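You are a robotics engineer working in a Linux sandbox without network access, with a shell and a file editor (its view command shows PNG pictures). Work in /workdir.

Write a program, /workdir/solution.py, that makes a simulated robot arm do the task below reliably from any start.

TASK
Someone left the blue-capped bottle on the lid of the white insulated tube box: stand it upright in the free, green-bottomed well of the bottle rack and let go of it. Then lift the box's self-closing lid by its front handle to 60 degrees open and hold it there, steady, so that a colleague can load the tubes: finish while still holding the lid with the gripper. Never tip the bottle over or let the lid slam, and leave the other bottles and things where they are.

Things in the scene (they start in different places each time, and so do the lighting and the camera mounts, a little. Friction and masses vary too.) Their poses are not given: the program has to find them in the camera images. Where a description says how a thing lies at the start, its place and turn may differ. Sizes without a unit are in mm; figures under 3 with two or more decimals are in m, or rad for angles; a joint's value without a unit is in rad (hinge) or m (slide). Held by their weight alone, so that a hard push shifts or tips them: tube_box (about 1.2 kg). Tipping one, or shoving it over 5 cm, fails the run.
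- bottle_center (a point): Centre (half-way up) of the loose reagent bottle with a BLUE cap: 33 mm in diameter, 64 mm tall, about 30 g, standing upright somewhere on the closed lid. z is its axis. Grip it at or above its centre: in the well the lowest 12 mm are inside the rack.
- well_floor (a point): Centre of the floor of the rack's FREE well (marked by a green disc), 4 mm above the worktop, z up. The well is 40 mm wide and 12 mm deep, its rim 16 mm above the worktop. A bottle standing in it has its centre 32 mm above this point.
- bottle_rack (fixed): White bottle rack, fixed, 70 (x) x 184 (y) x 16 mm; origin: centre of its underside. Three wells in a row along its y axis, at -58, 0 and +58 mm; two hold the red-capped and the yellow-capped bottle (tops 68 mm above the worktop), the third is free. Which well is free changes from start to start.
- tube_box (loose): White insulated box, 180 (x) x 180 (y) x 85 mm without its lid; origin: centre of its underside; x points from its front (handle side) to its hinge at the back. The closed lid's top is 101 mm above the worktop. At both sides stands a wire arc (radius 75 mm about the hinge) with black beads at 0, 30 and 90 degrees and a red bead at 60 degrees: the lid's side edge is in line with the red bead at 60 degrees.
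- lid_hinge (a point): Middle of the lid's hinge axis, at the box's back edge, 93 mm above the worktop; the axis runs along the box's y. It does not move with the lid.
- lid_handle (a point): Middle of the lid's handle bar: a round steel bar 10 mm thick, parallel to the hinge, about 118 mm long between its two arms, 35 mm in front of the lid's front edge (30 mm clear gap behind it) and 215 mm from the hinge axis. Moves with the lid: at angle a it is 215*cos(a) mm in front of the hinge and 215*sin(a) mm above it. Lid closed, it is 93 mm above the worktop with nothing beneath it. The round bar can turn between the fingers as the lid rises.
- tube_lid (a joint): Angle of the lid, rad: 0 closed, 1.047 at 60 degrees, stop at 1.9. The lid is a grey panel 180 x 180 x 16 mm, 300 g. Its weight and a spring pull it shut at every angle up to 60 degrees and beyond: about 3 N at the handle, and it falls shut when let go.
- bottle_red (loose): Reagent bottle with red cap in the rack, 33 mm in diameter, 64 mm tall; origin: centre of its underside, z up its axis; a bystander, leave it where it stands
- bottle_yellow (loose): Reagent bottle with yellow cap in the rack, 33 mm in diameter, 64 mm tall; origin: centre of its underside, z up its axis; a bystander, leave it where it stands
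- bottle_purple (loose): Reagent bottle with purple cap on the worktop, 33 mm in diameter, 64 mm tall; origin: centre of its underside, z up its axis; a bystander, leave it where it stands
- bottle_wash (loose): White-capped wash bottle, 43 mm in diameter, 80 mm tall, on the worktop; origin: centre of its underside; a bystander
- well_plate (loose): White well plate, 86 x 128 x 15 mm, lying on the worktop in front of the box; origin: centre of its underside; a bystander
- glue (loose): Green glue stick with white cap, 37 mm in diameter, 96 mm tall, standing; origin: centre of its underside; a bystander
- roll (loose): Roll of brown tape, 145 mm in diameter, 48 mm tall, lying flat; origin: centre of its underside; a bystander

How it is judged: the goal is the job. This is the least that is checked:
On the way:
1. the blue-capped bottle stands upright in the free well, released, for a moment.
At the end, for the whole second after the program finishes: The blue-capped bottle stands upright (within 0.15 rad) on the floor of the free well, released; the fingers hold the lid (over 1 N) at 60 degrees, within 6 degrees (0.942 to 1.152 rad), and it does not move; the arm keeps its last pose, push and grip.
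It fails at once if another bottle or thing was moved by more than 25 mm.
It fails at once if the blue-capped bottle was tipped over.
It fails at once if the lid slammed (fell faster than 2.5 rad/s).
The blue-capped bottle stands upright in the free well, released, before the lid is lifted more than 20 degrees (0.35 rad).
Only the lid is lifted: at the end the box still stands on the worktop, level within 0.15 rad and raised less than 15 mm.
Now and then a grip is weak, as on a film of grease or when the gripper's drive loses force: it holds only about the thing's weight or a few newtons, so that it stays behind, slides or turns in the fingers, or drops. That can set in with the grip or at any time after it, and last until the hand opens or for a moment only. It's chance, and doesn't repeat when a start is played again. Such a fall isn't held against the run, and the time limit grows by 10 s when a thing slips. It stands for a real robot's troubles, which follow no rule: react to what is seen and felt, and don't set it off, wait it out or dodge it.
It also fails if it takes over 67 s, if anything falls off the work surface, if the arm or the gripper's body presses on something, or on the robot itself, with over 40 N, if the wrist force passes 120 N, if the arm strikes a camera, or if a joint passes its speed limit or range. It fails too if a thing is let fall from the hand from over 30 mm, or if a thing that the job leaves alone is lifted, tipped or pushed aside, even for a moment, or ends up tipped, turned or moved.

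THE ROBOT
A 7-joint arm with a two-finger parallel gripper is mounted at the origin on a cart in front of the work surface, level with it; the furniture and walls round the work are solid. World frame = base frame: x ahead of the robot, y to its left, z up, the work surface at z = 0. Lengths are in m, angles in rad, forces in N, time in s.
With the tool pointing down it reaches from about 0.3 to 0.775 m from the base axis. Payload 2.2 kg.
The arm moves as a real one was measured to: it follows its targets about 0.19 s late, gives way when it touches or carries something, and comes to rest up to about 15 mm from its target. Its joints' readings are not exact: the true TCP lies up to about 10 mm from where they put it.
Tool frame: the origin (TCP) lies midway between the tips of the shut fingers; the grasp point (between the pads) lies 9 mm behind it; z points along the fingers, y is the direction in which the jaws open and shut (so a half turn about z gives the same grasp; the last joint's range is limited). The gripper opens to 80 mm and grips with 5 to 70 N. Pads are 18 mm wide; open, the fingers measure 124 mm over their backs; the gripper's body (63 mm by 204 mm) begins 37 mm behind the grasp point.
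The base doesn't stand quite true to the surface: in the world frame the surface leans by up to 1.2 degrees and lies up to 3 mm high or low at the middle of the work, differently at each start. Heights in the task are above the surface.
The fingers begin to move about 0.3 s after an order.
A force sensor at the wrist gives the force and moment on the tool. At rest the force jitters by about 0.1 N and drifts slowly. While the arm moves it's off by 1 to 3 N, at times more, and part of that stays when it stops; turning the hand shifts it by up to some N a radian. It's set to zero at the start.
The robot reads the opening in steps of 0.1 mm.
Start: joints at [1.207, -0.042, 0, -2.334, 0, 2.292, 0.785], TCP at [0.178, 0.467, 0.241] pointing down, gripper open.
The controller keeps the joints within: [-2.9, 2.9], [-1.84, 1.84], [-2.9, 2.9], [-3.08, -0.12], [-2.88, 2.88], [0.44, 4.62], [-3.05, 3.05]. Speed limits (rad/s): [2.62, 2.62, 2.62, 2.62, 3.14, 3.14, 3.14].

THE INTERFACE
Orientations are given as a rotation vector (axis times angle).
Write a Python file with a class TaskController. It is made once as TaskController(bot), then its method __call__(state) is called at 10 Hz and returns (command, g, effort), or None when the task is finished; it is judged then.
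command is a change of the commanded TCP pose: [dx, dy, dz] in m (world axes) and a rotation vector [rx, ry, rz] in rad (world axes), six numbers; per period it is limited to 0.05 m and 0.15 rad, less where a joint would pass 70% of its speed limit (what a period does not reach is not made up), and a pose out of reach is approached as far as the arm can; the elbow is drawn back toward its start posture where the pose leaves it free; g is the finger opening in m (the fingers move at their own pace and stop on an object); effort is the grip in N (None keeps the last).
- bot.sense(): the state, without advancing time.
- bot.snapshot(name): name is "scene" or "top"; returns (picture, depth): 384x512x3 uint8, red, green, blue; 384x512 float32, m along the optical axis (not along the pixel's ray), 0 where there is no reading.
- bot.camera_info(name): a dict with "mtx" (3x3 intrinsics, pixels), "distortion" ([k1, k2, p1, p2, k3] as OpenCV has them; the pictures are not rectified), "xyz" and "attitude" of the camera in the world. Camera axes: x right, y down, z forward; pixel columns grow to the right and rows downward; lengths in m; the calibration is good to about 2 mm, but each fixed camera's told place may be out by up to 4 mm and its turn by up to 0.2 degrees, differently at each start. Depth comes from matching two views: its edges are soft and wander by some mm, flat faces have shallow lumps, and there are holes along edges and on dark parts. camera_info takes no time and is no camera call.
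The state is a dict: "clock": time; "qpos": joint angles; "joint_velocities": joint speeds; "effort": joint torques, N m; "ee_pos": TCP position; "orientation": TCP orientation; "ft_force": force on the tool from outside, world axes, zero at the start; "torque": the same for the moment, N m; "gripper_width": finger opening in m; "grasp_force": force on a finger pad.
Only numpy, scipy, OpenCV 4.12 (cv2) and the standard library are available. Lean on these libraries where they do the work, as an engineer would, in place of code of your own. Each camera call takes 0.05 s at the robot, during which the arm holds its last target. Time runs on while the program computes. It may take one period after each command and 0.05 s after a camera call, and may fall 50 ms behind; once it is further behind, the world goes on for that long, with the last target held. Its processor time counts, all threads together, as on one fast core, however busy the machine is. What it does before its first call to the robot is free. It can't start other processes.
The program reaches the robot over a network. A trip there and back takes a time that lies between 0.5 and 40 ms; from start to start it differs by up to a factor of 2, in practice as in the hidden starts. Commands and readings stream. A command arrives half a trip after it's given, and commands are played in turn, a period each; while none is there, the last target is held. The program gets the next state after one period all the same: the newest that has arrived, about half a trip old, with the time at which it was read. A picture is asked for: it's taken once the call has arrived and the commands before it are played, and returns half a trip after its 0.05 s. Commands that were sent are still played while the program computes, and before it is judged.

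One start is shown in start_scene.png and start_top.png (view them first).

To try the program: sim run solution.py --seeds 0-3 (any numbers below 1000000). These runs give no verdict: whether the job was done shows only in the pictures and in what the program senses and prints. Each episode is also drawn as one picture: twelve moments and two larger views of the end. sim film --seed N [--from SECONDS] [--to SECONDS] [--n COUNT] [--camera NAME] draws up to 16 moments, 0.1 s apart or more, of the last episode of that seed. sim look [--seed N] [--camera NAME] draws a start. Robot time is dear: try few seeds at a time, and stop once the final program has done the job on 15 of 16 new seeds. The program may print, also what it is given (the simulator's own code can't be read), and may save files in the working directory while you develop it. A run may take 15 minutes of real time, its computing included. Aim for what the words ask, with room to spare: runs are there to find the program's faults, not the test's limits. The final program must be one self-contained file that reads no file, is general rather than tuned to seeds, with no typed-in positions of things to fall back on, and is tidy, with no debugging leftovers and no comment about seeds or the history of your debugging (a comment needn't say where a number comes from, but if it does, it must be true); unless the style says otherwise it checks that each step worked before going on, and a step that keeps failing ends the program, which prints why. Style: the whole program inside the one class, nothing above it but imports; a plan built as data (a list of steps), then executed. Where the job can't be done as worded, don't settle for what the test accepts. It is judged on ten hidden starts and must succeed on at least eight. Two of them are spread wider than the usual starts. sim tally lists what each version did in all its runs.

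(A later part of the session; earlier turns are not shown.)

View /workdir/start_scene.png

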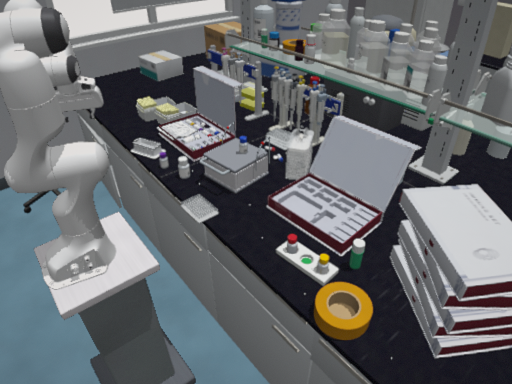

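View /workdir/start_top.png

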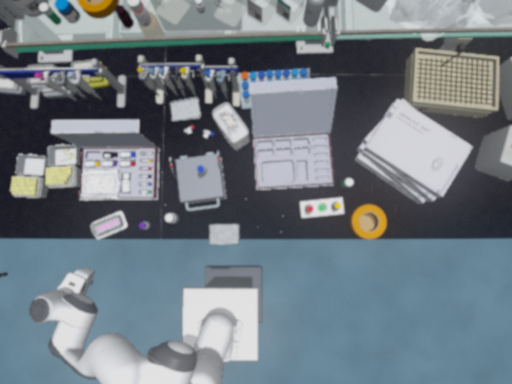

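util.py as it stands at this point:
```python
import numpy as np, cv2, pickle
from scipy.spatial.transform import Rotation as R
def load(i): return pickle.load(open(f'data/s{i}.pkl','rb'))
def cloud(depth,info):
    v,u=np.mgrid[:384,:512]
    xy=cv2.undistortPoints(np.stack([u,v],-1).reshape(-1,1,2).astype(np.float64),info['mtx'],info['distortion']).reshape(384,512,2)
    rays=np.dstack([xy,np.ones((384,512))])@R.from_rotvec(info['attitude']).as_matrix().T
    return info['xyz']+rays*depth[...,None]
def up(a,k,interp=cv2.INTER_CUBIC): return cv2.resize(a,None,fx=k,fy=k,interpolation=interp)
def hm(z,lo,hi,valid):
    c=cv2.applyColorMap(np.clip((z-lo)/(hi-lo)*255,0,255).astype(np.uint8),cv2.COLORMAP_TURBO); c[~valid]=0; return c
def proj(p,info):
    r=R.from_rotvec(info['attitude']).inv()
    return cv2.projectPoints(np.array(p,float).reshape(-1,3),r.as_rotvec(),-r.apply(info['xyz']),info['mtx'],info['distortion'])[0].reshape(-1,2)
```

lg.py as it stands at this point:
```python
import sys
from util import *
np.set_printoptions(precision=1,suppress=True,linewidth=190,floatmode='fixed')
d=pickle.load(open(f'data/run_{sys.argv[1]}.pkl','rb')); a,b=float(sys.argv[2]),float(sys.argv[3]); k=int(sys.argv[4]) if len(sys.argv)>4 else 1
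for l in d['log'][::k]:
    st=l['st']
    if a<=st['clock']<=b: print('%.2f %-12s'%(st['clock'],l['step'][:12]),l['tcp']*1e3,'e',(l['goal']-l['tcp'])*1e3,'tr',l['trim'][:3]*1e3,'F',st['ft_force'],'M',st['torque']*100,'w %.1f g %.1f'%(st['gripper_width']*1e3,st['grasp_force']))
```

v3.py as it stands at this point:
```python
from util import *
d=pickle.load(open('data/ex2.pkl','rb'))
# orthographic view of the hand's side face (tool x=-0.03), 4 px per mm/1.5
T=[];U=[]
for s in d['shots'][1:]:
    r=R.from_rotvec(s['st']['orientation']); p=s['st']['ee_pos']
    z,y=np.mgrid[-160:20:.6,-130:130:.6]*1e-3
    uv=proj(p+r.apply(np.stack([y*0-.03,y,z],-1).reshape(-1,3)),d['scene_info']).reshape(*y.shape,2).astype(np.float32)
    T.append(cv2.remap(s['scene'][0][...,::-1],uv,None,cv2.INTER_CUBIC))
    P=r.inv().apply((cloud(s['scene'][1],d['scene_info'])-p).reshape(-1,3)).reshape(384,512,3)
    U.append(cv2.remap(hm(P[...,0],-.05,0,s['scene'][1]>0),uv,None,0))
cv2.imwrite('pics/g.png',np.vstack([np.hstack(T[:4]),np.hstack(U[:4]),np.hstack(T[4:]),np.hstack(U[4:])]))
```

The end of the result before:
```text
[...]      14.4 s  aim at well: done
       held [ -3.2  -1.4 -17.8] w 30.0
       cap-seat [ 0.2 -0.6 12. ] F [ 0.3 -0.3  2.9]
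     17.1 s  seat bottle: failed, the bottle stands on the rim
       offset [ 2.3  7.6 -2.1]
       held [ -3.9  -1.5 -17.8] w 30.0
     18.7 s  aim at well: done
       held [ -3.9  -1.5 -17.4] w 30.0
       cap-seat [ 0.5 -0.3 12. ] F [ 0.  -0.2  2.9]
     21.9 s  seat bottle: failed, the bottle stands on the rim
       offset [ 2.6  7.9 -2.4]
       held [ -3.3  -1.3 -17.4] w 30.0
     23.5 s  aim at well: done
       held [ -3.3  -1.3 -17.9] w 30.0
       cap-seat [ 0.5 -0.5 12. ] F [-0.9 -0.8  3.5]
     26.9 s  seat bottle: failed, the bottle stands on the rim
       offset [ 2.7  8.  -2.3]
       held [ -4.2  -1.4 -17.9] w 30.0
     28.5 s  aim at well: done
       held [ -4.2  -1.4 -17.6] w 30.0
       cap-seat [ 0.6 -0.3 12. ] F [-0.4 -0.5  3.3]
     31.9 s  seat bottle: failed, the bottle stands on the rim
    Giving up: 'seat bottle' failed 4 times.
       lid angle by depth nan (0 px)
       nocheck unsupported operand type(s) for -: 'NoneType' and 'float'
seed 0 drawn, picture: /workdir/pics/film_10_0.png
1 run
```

```bash
cd /workdir; python3 lg.py 413698 7 17.5; cat > sh.py <<'E'
import sys
from util import *
d=pickle.load(open(f'data/run_{sys.argv[1]}.pkl','rb')); T=[]; last=None
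for s in d['shots']:
    if s['step']=='survey' or (s['st']['clock'],s['cam'])==last: continue
    last=s['st']['clock'],s['cam']
    u,v=proj(s['st']['ee_pos'],d['infos'][s['cam']])[0]; t=up(cv2.getRectSubPix(s['img'][0],(70,80),(int(u)+.5,int(v)-2.5))[...,::-1],6).copy()
    cv2.putText(t,'%.1f %s'%(last[0],s['step']),(5,20),0,.6,(0,255,0),2); T.append(t)
T=T[-12:]
while len(T)%4: T.append(T[0]*0)
cv2.imwrite('pics/g.png',np.vstack([np.hstack(T[i:i+4]) for i in range(0,len(T),4)]))
E
python3 sh.py 413698
```

View /workdir/pics/g.png

```text
7.07 grip bottle  [575.9  54.5 164.3] e [  3.2   0.2 -18.2] tr [-1.5 -0.7 -8.2] F [-0.0 -0.2  0.9] M [-5.9  1.2 -1.2] w 55.0 g 0.0
7.17 grip bottle  [575.7  54.4 156.7] e [  3.4   0.3 -13.5] tr [-0.9 -0.6 -8.6] F [0.6 1.1 1.8] M [-4.5  1.4  0.3] w 55.0 g 0.0
7.27 grip bottle  [576.0  54.3 148.9] e [ 3.1  0.4 -6.9] tr [-0.5 -0.5 -8.2] F [ 0.1  0.6 -0.3] M [-3.2 -1.0 -0.7] w 55.0 g 0.0
7.37 grip bottle  [576.2  54.2 142.1] e [ 3.0  0.5 -0.1] tr [-0.5 -0.5 -8.2] F [0.9 0.1 0.1] M [-4.5 -0.6  0.6] w 55.0 g 0.0
7.47 grip bottle  [576.1  54.1 137.5] e [3.0 0.6 4.5] tr [-0.5 -0.5 -8.2] F [ 0.3  0.3 -0.4] M [-5.0 -0.0 -1.2] w 55.0 g 0.0
7.57 grip bottle  [576.1  54.1 135.5] e [3.1 0.6 6.5] tr [ 0.8 -0.2 -5.2] F [ 0.8  0.2 -0.3] M [-4.5 -1.7 -0.6] w 55.0 g 0.0
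7.67 grip bottle  [576.1  54.1 135.4] e [3.0 0.6 6.6] tr [ 1.7 -0.0 -3.4] F [ 0.8  0.1 -0.1] M [-4.1 -2.6 -0.1] w 55.0 g 0.0
7.77 grip bottle  [576.3  54.1 135.5] e [2.8 0.6 6.5] tr [ 2.0  0.1 -2.6] F [0.5 0.2 0.1] M [-3.9  0.4  0.7] w 55.0 g 0.0
7.87 grip bottle  [577.3  54.2 136.4] e [1.8 0.5 5.6] tr [ 1.7  0.0 -2.6] F [0.9 0.0 0.4] M [-4.7  0.1 -0.6] w 55.0 g 0.0
7.97 grip bottle  [578.7  54.4 137.5] e [0.5 0.2 4.5] tr [ 1.5  0.0 -1.6] F [0.6 0.0 0.2] M [-3.8 -0.3  0.2] w 55.0 g 0.0
8.07 grip bottle  [579.5  54.7 138.2] e [-0.3  0.0  3.8] tr [ 1.4  0.0 -0.6] F [0.5 0.3 0.1] M [-4.1 -0.7 -1.1] w 55.0 g 0.0
8.17 grip bottle  [579.8  54.7 138.4] e [-0.6 -0.0  3.6] tr [1.4 0.0 0.2] F [0.4 0.0 0.1] M [-4.6  0.3 -0.0] w 55.0 g 0.0
8.27 grip bottle  [580.0  54.7 138.6] e [-0.9 -0.0  3.4] tr [1.1 0.0 0.5] F [ 0.6  0.1 -0.0] M [-4.6  0.6  0.1] w 55.0 g 0.0
8.37 grip bottle  [580.4  54.7 139.0] e [-1.3 -0.0  3.0] tr [0.7 0.0 0.9] F [ 0.4 -0.5 -0.0] M [-4.9  2.1 -0.2] w 55.0 g 0.0
8.47 grip bottle  [580.8  54.7 139.3] e [-1.7 -0.0  2.7] tr [0.2 0.0 1.5] F [ 0.2 -0.1  0.2] M [-5.3  0.2 -0.9] w 55.0 g 0.0
8.57 grip bottle  [581.0  54.8 139.4] e [-1.8 -0.1  2.6] tr [-0.1 -0.0  2.1] F [ 0.6 -0.1  0.0] M [-5.3  2.0 -0.1] w 55.0 g 0.0
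8.67 grip bottle  [581.1  54.8 139.5] e [-1.9 -0.1  2.5] tr [-0.4 -0.1  2.6] F [ 0.5 -0.3  0.0] M [-3.9  2.6  0.6] w 55.0 g 0.0
8.77 grip bottle  [581.1  54.8 139.5] e [-2.0 -0.1  2.5] tr [-0.4 -0.1  2.6] F [ 0.7 -0.1 -0.0] M [-5.0  1.4 -0.0] w 55.0 g 0.0
8.87 grip bottle  [581.3  54.8 139.6] e [-2.1 -0.2  2.4] tr [-0.4 -0.1  2.6] F [ 0.4 -0.1 -0.2] M [-4.3  1.0  0.1] w 55.0 g 0.0
8.97 grip bottle  [581.3  54.9 139.8] e [-2.2 -0.2  2.2] tr [-0.4 -0.1  2.6] F [ 0.4 -0.3  0.2] M [-4.8  1.6 -0.9] w 55.0 g 0.0
9.07 grip bottle  [581.3  54.9 139.8] e [-2.2 -0.2  2.2] tr [-0.4 -0.1  2.6] F [ 0.4 -0.2 -0.0] M [-4.9  1.6  0.3] w 55.0 g 0.0
9.17 grip bottle  [581.4  54.9 139.9] e [-2.2 -0.2  2.1] tr [-0.4 -0.1  2.6] F [ 0.5 -0.1  0.1] M [-5.1  2.0  0.5] w 50.3 g 0.0
9.27 grip bottle  [581.4  54.9 139.9] e [-2.2 -0.2  2.1] tr [-0.4 -0.1  2.6] F [ 0.6 -0.1  0.1] M [-5.2  1.8 -0.2] w 40.9 g 0.0
9.37 grip bottle  [581.4  54.9 139.9] e [-2.2 -0.2  2.1] tr [-0.4 -0.1  2.6] F [ 0.3 -0.2 -0.2] M [-3.9  8.5 -1.4] w 31.0 g 9.3
9.47 grip bottle  [581.4  54.9 139.9] e [-2.2 -0.2  2.1] tr [-0.4 -0.1  2.6] F [ 0.5 -0.2 -0.1] M [-5.8  3.1 -0.5] w 30.0 g 29.8
9.57 grip bottle  [581.4  54.9 139.9] e [-2.2 -0.2  2.1] tr [-0.4 -0.1  2.6] F [ 0.4 -0.2  0.1] M [-4.7  3.5 -0.2] w 30.0 g 29.8
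9.67 carry bottle [581.4  54.9 139.8] e [-2.2 -0.2  6.0] tr [-0.4 -0.1  2.6] F [ 0.3 -0.3  0.0] M [-5.3  3.3 -0.5] w 30.0 g 29.8
9.77 carry bottle [581.4  54.9 139.9] e [-2.2 -0.2 16.2] tr [-0.4 -0.1  2.6] F [ 0.3 -0.1  0.1] M [-5.1  2.7 -0.6] w 30.0 g 29.8
9.87 carry bottle [581.5  54.9 140.3] e [-2.4 -0.2 30.2] tr [-0.4 -0.1  2.6] F [ 0.2 -0.2 -0.8] M [-6.1  3.9  0.3] w 30.0 g 29.8
9.97 carry bottle [582.1  54.9 142.9] e [-2.9 -0.3 44.1] tr [-0.4 -0.1  2.6] F [-0.8  0.2 -1.8] M [-7.4  1.8 -1.1] w 30.0 g 29.8
10.07 carry bottle [582.7  55.1 150.4] e [-3.5 -0.4 53.1] tr [-0.4 -0.1  2.6] F [ 0.7  0.9 -2.3] M [-4.0  1.8 -0.9] w 30.0 g 29.8
10.17 carry bottle [583.6  55.3 163.5] e [-4.4 -0.6 54.5] tr [-0.4 -0.1  2.6] F [-0.2  1.5 -1.6] M [-6.0  1.3 -0.7] w 30.0 g 29.8
10.27 carry bottle [584.4  55.5 180.5] e [-5.2 -0.8 47.7] tr [-0.4 -0.1  2.6] F [-0.9 -0.4 -1.4] M [-6.4  2.5  0.3] w 30.0 g 29.8
10.37 carry bottle [584.7  55.6 198.6] e [-5.6 -0.9 33.4] tr [-0.4 -0.1  2.6] F [ 1.0 -1.5 -1.4] M [-4.7  1.6 -0.4] w 30.0 g 29.8
10.47 carry bottle [584.5  55.6 214.9] e [-5.3 -1.0 17.1] tr [-0.4 -0.1  2.6] F [ 1.5  0.7 -0.0] M [-5.3  0.9 -0.5] w 30.0 g 29.8
10.57 carry bottle [584.0  55.7 226.6] e [-4.8 -1.0  5.4] tr [-0.4 -0.1  2.6] F [ 0.6 -0.7  0.7] M [-5.8  1.9 -0.8] w 30.0 g 29.8
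10.67 carry bottle [583.3  55.6 232.2] e [-5.7 -4.7 -0.2] tr [-0.4 -0.1  2.6] F [ 1.1 -0.7  1.1] M [-5.8  3.2 -0.9] w 30.0 g 29.8
10.77 carry bottle [583.2  55.6 233.1] e [ -9.9 -15.1  -1.1] tr [-0.4 -0.1  2.6] F [ 0.4 -0.2 -0.4] M [-5.4  1.3 -0.0] w 30.0 g 29.8
10.87 carry bottle [583.0  54.8 233.0] e [-16.3 -30.3  -1.0] tr [-0.4 -0.1  2.6] F [ 0.1 -0.0 -0.3] M [-1.8  3.4  1.0] w 30.0 g 29.8
10.97 carry bottle [582.9  51.4 232.7] e [-24.6 -47.4  -0.7] tr [-0.4 -0.1  2.6] F [ 1.1  1.1 -0.4] M [ 3.5 -1.3  0.6] w 30.0 g 29.8
11.07 carry bottle [581.3  42.8 231.4] e [-32.9 -62.7   0.6] tr [-0.4 -0.1  2.6] F [ 1.9  1.0 -1.1] M [ 6.5 -2.0 -0.4] w 30.0 g 29.8
11.17 carry bottle [576.9  27.5 229.8] e [-39.2 -73.5   2.2] tr [-0.4 -0.1  2.6] F [-0.9  2.0 -1.2] M [ 6.2 -3.7 -1.1] w 30.0 g 29.8
11.27 carry bottle [569.7   5.7 229.0] e [-43.2 -78.9   3.0] tr [-0.4 -0.1  2.6] F [0.3 0.4 0.5] M [ 2.1 -3.3 -0.0] w 30.0 g 29.8
11.37 carry bottle [560.1 -20.4 229.2] e [-44.9 -80.0   2.8] tr [-0.4 -0.1  2.6] F [ 0.6 -0.7 -0.8] M [-1.8 -4.3 -0.6] w 30.0 g 29.8
11.47 carry bottle [548.8 -48.6 230.1] e [-44.3 -77.9   1.9] tr [-0.4 -0.1  2.6] F [ 0.9 -0.9 -3.0] M [-3.4 -2.6 -0.0] w 30.0 g 29.8
11.57 carry bottle [536.3 -77.2 231.0] e [-41.6 -73.2   1.0] tr [-0.4 -0.1  2.6] F [-0.4  0.1 -0.5] M [-6.3 -2.0 -1.0] w 30.0 g 29.8
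11.67 carry bottle [ 523.6 -105.0  231.9] e [-37.3 -66.0   0.1] tr [-0.4 -0.1  2.6] F [ 0.6 -1.8  0.9] M [-7.7 -1.2 -1.4] w 30.0 g 29.8
11.77 carry bottle [ 511.5 -131.1  232.5] e [-31.9 -55.9  -0.5] tr [-0.4 -0.1  2.6] F [ 0.2 -2.0  0.2] M [-9.1 -2.1 -0.6] w 30.0 g 29.8
11.87 carry bottle [ 500.5 -154.5  232.8] e [-25.2 -42.9  -0.8] tr [-0.4 -0.1  2.6] F [-1.4 -1.4 -0.2] M [-11.1   0.7  -0.1] w 30.0 g 29.8
11.97 carry bottle [ 491.2 -174.3  232.9] e [-17.4 -26.8  -0.9] tr [-0.4 -0.1  2.6] F [ 1.0 -1.4 -1.2] M [-12.7   1.2  -0.1] w 30.0 g 29.8
12.07 carry bottle [ 484.0 -189.5  232.9] e [-10.2 -11.6  -0.9] tr [-0.4 -0.1  2.6] F [ 0.7 -1.0 -0.8] M [-15.0   1.5  -1.0] w 30.0 g 29.8
12.17 carry bottle [ 479.5 -199.1  232.9] e [-5.7 -2.0 -0.9] tr [-0.4 -0.1  2.6] F [ 0.5 -1.1 -1.3] M [-14.1   3.6  -0.6] w 30.0 g 29.8
12.27 carry bottle [ 477.5 -203.2  232.9] e [-3.7  2.0 -4.9] tr [-0.4 -0.1  2.6] F [ 0.2 -0.3 -0.5] M [-11.4   1.7  -0.6] w 30.0 g 29.8
12.37 carry bottle [ 477.4 -203.5  232.8] e [ -3.6   2.4 -15.7] tr [-0.4 -0.1  2.6] F [ 0.6  0.1 -0.6] M [-7.7 -0.2 -1.6] w 30.0 g 29.8
12.47 carry bottle [ 477.9 -202.3  232.3] e [ -4.1   1.1 -31.2] tr [-0.4 -0.1  2.6] F [0.5 0.7 0.1] M [-5.3 -3.1 -0.3] w 30.0 g 29.8
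12.57 carry bottle [ 477.7 -201.0  229.7] e [ -3.9  -0.1 -48.0] tr [-0.4 -0.1  2.6] F [0.9 1.3 0.3] M [-3.2 -1.4 -0.8] w 30.0 g 29.8
12.67 carry bottle [ 476.5 -200.3  222.7] e [ -2.7  -0.9 -62.2] tr [-0.4 -0.1  2.6] F [-0.2 -0.6  0.4] M [-4.6  0.2 -0.6] w 30.0 g 29.8
12.77 carry bottle [ 475.0 -200.1  209.6] e [ -1.3  -1.0 -70.3] tr [-0.4 -0.1  2.6] F [-0.3 -0.2  0.9] M [-2.6 -0.7 -1.5] w 30.0 g 29.8
12.87 carry bottle [ 473.7 -200.4  191.4] e [  0.1  -0.8 -71.5] tr [-0.4 -0.1  2.6] F [ 0.0 -0.2  0.1] M [-2.9  1.2 -0.7] w 30.0 g 29.8
12.97 carry bottle [ 472.7 -200.6  170.1] e [  1.1  -0.5 -66.2] tr [-0.4 -0.1  2.6] F [ 1.9 -0.5  1.4] M [-3.8 -0.2 -0.4] w 30.0 g 29.8
13.07 carry bottle [ 472.1 -200.5  148.2] e [  1.7  -0.7 -55.2] tr [-0.4 -0.1  2.6] F [ 1.6  0.7 -0.6] M [-1.3 -0.6 -0.7] w 30.0 g 29.8
13.17 carry bottle [ 471.8 -200.4  127.9] e [  2.0  -0.8 -38.9] tr [-0.4 -0.1  2.6] F [ 0.3 -0.4  0.1] M [-0.5  0.8 -0.3] w 30.0 g 29.8
13.27 carry bottle [ 471.5 -200.4  110.9] e [  2.3  -0.8 -21.9] tr [-0.4 -0.1  2.6] F [-0.3  1.1 -1.3] M [-2.6 -3.3 -0.1] w 30.0 g 29.8
13.37 carry bottle [ 470.7 -200.3   98.4] e [ 3.1 -0.9 -9.4] tr [-0.4 -0.1  2.6] F [ 1.0  0.3 -1.8] M [-1.0 -2.2  0.5] w 30.0 g 29.8
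13.47 aim at well  [ 469.8 -200.2   91.8] e [ 4.0 -1.0 -2.8] tr [-0.4 -0.1  2.6] F [-0.0  0.3 -0.6] M [ 0.0 -1.7  0.5] w 30.0 g 29.8
13.57 aim at well  [ 469.6 -200.1   90.4] e [ 4.2 -1.0 -1.4] tr [-0.4 -0.1  2.6] F [ 0.2  0.3 -0.5] M [ 0.9  2.0 -0.0] w 30.0 g 29.8
13.67 aim at well  [ 470.1 -200.3   90.7] e [ 3.7 -0.8 -1.7] tr [-0.4 -0.1  2.6] F [ 0.8 -0.2 -0.4] M [-2.0 -1.7 -0.7] w 30.0 g 29.8
13.77 aim at well  [ 470.6 -200.5   91.0] e [ 3.2 -0.7 -2.0] tr [-0.4 -0.1  2.6] F [ 0.7 -0.2 -0.0] M [-4.1 -3.5 -0.8] w 30.0 g 29.8
13.87 aim at well  [ 470.8 -200.4   91.1] e [ 2.9 -0.7 -2.1] tr [-0.4 -0.1  2.6] F [ 0.6 -0.2 -0.2] M [-1.5 -2.5 -0.4] w 30.0 g 29.8
13.97 aim at well  [ 470.9 -200.3   91.1] e [ 2.9 -0.8 -2.1] tr [ 1.0 -0.5  1.5] F [ 0.4 -0.1 -0.1] M [-2.2 -1.5 -0.4] w 30.0 g 29.8
14.07 aim at well  [ 470.9 -200.2   91.0] e [ 2.9 -0.9 -2.0] tr [ 1.7 -0.7  1.0] F [ 0.7  0.1 -0.2] M [-2.3 -1.3 -0.6] w 30.0 g 29.8
14.17 aim at well  [ 471.4 -200.1   91.1] e [ 2.4 -1.0 -2.1] tr [ 1.8 -0.9  0.7] F [ 0.6  0.4 -0.0] M [-0.2 -2.1 -0.7] w 30.0 g 29.8
14.27 aim at well  [ 472.0 -200.4   91.3] e [ 1.8 -0.8 -2.3] tr [ 1.6 -0.9  0.5] F [ 0.5 -0.5 -0.4] M [-2.2 -1.4 -0.3] w 30.0 g 29.8
14.37 seat bottle  [ 471.4 -202.5   90.4] e [ 2.2  0.2 -6.4] tr [ 1.6 -0.9  0.5] F [ 0.5 -0.1 -0.3] M [-2.7 -0.2 -0.3] w 30.0 g 29.8
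14.60 seat bottle  [ 471.2 -203.1   90.4] e [  3.7   2.0 -15.1] tr [ 1.6 -0.9  0.5] F [ 0.6 -0.1 -0.2] M [-4.3  0.4 -0.0] w 30.0 g 29.8
14.70 seat bottle  [ 471.4 -202.8   90.1] e [  4.8   2.8 -23.6] tr [ 1.6 -0.9  0.5] F [ 0.7 -0.2 -0.3] M [-3.7  1.5  0.4] w 30.0 g 29.8
14.80 seat bottle  [ 472.2 -202.1   88.0] e [  4.6   2.6 -25.4] tr [ 1.6 -0.9  0.5] F [ 0.6 -0.3  0.8] M [-4.1 -0.5  0.9] w 30.0 g 29.8
14.90 seat bottle  [ 472.9 -200.9   82.3] e [  3.9   1.4 -19.7] tr [ 1.6 -0.9  0.5] F [ 0.1 -0.8 -0.4] M [-5.0 -0.7 -2.5] w 30.0 g 29.8
15.00 seat bottle  [ 472.9 -199.4   74.4] e [  3.9  -0.1 -11.9] tr [ 1.6 -0.9  0.5] F [ 0.1 -0.6 -0.9] M [-2.3  0.6 -0.7] w 30.0 g 29.8
15.10 seat bottle  [ 472.8 -198.5   67.9] e [ 4.0 -1.0 -5.4] tr [ 3.6 -1.4 -2.2] F [ 0.3  0.8 -0.0] M [-1.0  1.1 -0.3] w 30.0 g 29.8
15.20 seat bottle  [ 473.2 -198.4   64.8] e [ 3.6 -1.1 -2.2] tr [ 4.4 -1.7 -1.9] F [ 0.6 -0.3 -0.7] M [-3.4  1.6 -0.2] w 30.0 g 29.8
15.30 seat bottle  [ 474.2 -198.9   64.0] e [ 2.6 -0.6 -1.5] tr [ 4.3 -1.6 -1.5] F [ 0.4 -0.3 -0.5] M [-4.8 -0.1 -1.4] w 30.0 g 29.8
15.40 seat bottle  [ 475.5 -199.5   63.9] e [ 1.3 -0.0 -1.4] tr [ 3.6 -1.2 -1.2] F [ 0.7 -0.4  0.0] M [-4.3 -0.2 -1.4] w 30.0 g 29.8
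15.50 seat bottle  [ 476.5 -200.0   64.0] e [ 0.3  0.5 -1.5] tr [ 3.7 -1.0 -2.4] F [ 0.7 -0.5 -0.2] M [-5.0 -0.7 -0.4] w 30.0 g 29.8
15.60 seat bottle  [ 476.8 -200.2   64.1] e [ 0.0  0.7 -1.6] tr [ 4.1 -1.0 -3.0] F [ 0.7 -0.6 -0.3] M [-5.8  1.3 -0.7] w 30.0 g 29.8
15.70 seat bottle  [ 476.8 -200.1   64.0] e [-0.0  0.6 -1.5] tr [ 4.2 -1.0 -3.0] F [ 0.6 -0.2 -0.2] M [-4.6  0.7  0.7] w 30.0 g 29.8
15.80 seat bottle  [ 476.9 -199.8   63.7] e [-0.1  0.3 -1.2] tr [ 3.8 -1.0 -2.6] F [ 0.7  0.0 -0.4] M [-3.6  0.6 -1.6] w 30.0 g 29.8
15.90 seat bottle  [ 476.9 -199.5   63.2] e [-0.1  0.0 -0.7] tr [ 3.7 -1.0 -2.9] F [ 0.8 -0.1 -0.5] M [-4.0  0.2 -0.8] w 30.0 g 29.8
16.00 seat bottle  [ 476.9 -199.5   62.9] e [-0.1 -0.0 -1.7] tr [ 3.8 -1.0 -2.9] F [ 0.7 -0.0 -0.3] M [-4.0  1.2  0.6] w 30.0 g 29.8
16.10 seat bottle  [ 476.9 -199.5   62.8] e [-0.1 -0.0 -2.9] tr [ 4.0 -1.0 -2.9] F [ 0.8  0.0 -0.2] M [-4.7  2.1 -0.9] w 30.0 g 29.8
16.20 seat bottle  [ 476.9 -199.5   62.7] e [-0.1  0.0 -4.1] tr [ 3.8 -1.0 -2.9] F [ 0.7 -0.2 -0.5] M [-5.0  1.2 -0.1] w 30.0 g 29.8
16.30 seat bottle  [ 477.0 -199.5   62.1] e [-0.2 -0.0 -4.7] tr [ 3.7 -1.0 -2.9] F [ 0.8 -0.4 -0.3] M [-3.3  1.6 -0.3] w 30.0 g 29.8
16.40 seat bottle  [ 477.0 -199.4   60.9] e [-0.1 -0.1 -4.9] tr [ 3.7 -1.1 -2.9] F [ 0.0 -0.5  0.0] M [-5.1  1.2 -0.2] w 30.0 g 29.8
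16.50 seat bottle  [ 476.8 -199.3   59.5] e [ 0.0 -0.2 -4.8] tr [ 3.8 -1.1 -2.9] F [ 0.8 -0.0 -0.2] M [-4.7 -0.3 -1.0] w 30.0 g 29.8
16.60 seat bottle  [ 476.6 -199.2   58.0] e [ 0.2 -0.3 -4.6] tr [ 3.9 -1.2 -2.9] F [ 0.6 -0.3 -0.2] M [-3.9  0.7 -0.7] w 30.0 g 29.8
16.70 seat bottle  [ 476.4 -199.1   56.6] e [ 0.4 -0.4 -4.5] tr [ 4.0 -1.3 -2.9] F [ 0.4  0.2 -0.4] M [-4.5  1.8 -0.8] w 30.0 g 29.8
16.80 seat bottle  [ 476.4 -199.1   55.4] e [ 0.4 -0.4 -4.5] tr [ 4.0 -1.4 -2.9] F [ 0.9  0.1 -0.3] M [-4.4  0.3 -0.5] w 30.0 g 29.8
16.90 seat bottle  [ 476.6 -199.3   54.4] e [ 0.2 -0.2 -4.9] tr [ 4.0 -1.4 -2.9] F [ 0.5 -0.4  2.3] M [-7.4 20.1  0.7] w 30.0 g 29.9
17.00 seat bottle  [ 476.9 -199.8   54.3] e [-0.1  0.3 -6.1] tr [ 3.9 -1.2 -2.9] F [ 0.3 -0.6  1.8] M [-6.7 13.4  1.5] w 30.0 g 29.9
17.10 aim at well  [ 477.0 -200.1   54.2] e [-0.5  0.4  1.0] tr [ 3.9 -1.2 -2.9] F [ 0.3 -0.3  2.9] M [-5.2 19.7  0.9] w 30.0 g 29.9
17.20 aim at well  [ 477.1 -200.3   54.1] e [-1.3  0.3 10.4] tr [ 3.9 -1.2 -2.9] F [-0.1 -0.7  3.2] M [-6.9 24.1  1.6] w 30.0 g 29.9
17.30 aim at well  [ 477.3 -200.4   54.3] e [-2.5 -0.1 21.4] tr [ 3.9 -1.2 -2.9] F [ 0.1 -0.2  0.7] M [-2.0  5.9  0.1] w 30.0 g 29.9
17.40 aim at well  [ 478.4 -200.5   54.9] e [-4.3 -0.5 30.2] tr [ 3.9 -1.2 -2.9] F [ 0.3 -0.2 -0.8] M [-5.0  2.4 -0.4] w 30.0 g 29.8
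17.50 aim at well  [ 480.2 -201.3   57.6] e [-6.4  0.2 31.4] tr [ 3.9 -1.2 -2.9] F [ 0.7  0.2 -1.4] M [-3.1  1.6  0.0] w 30.0 g 29.8
```

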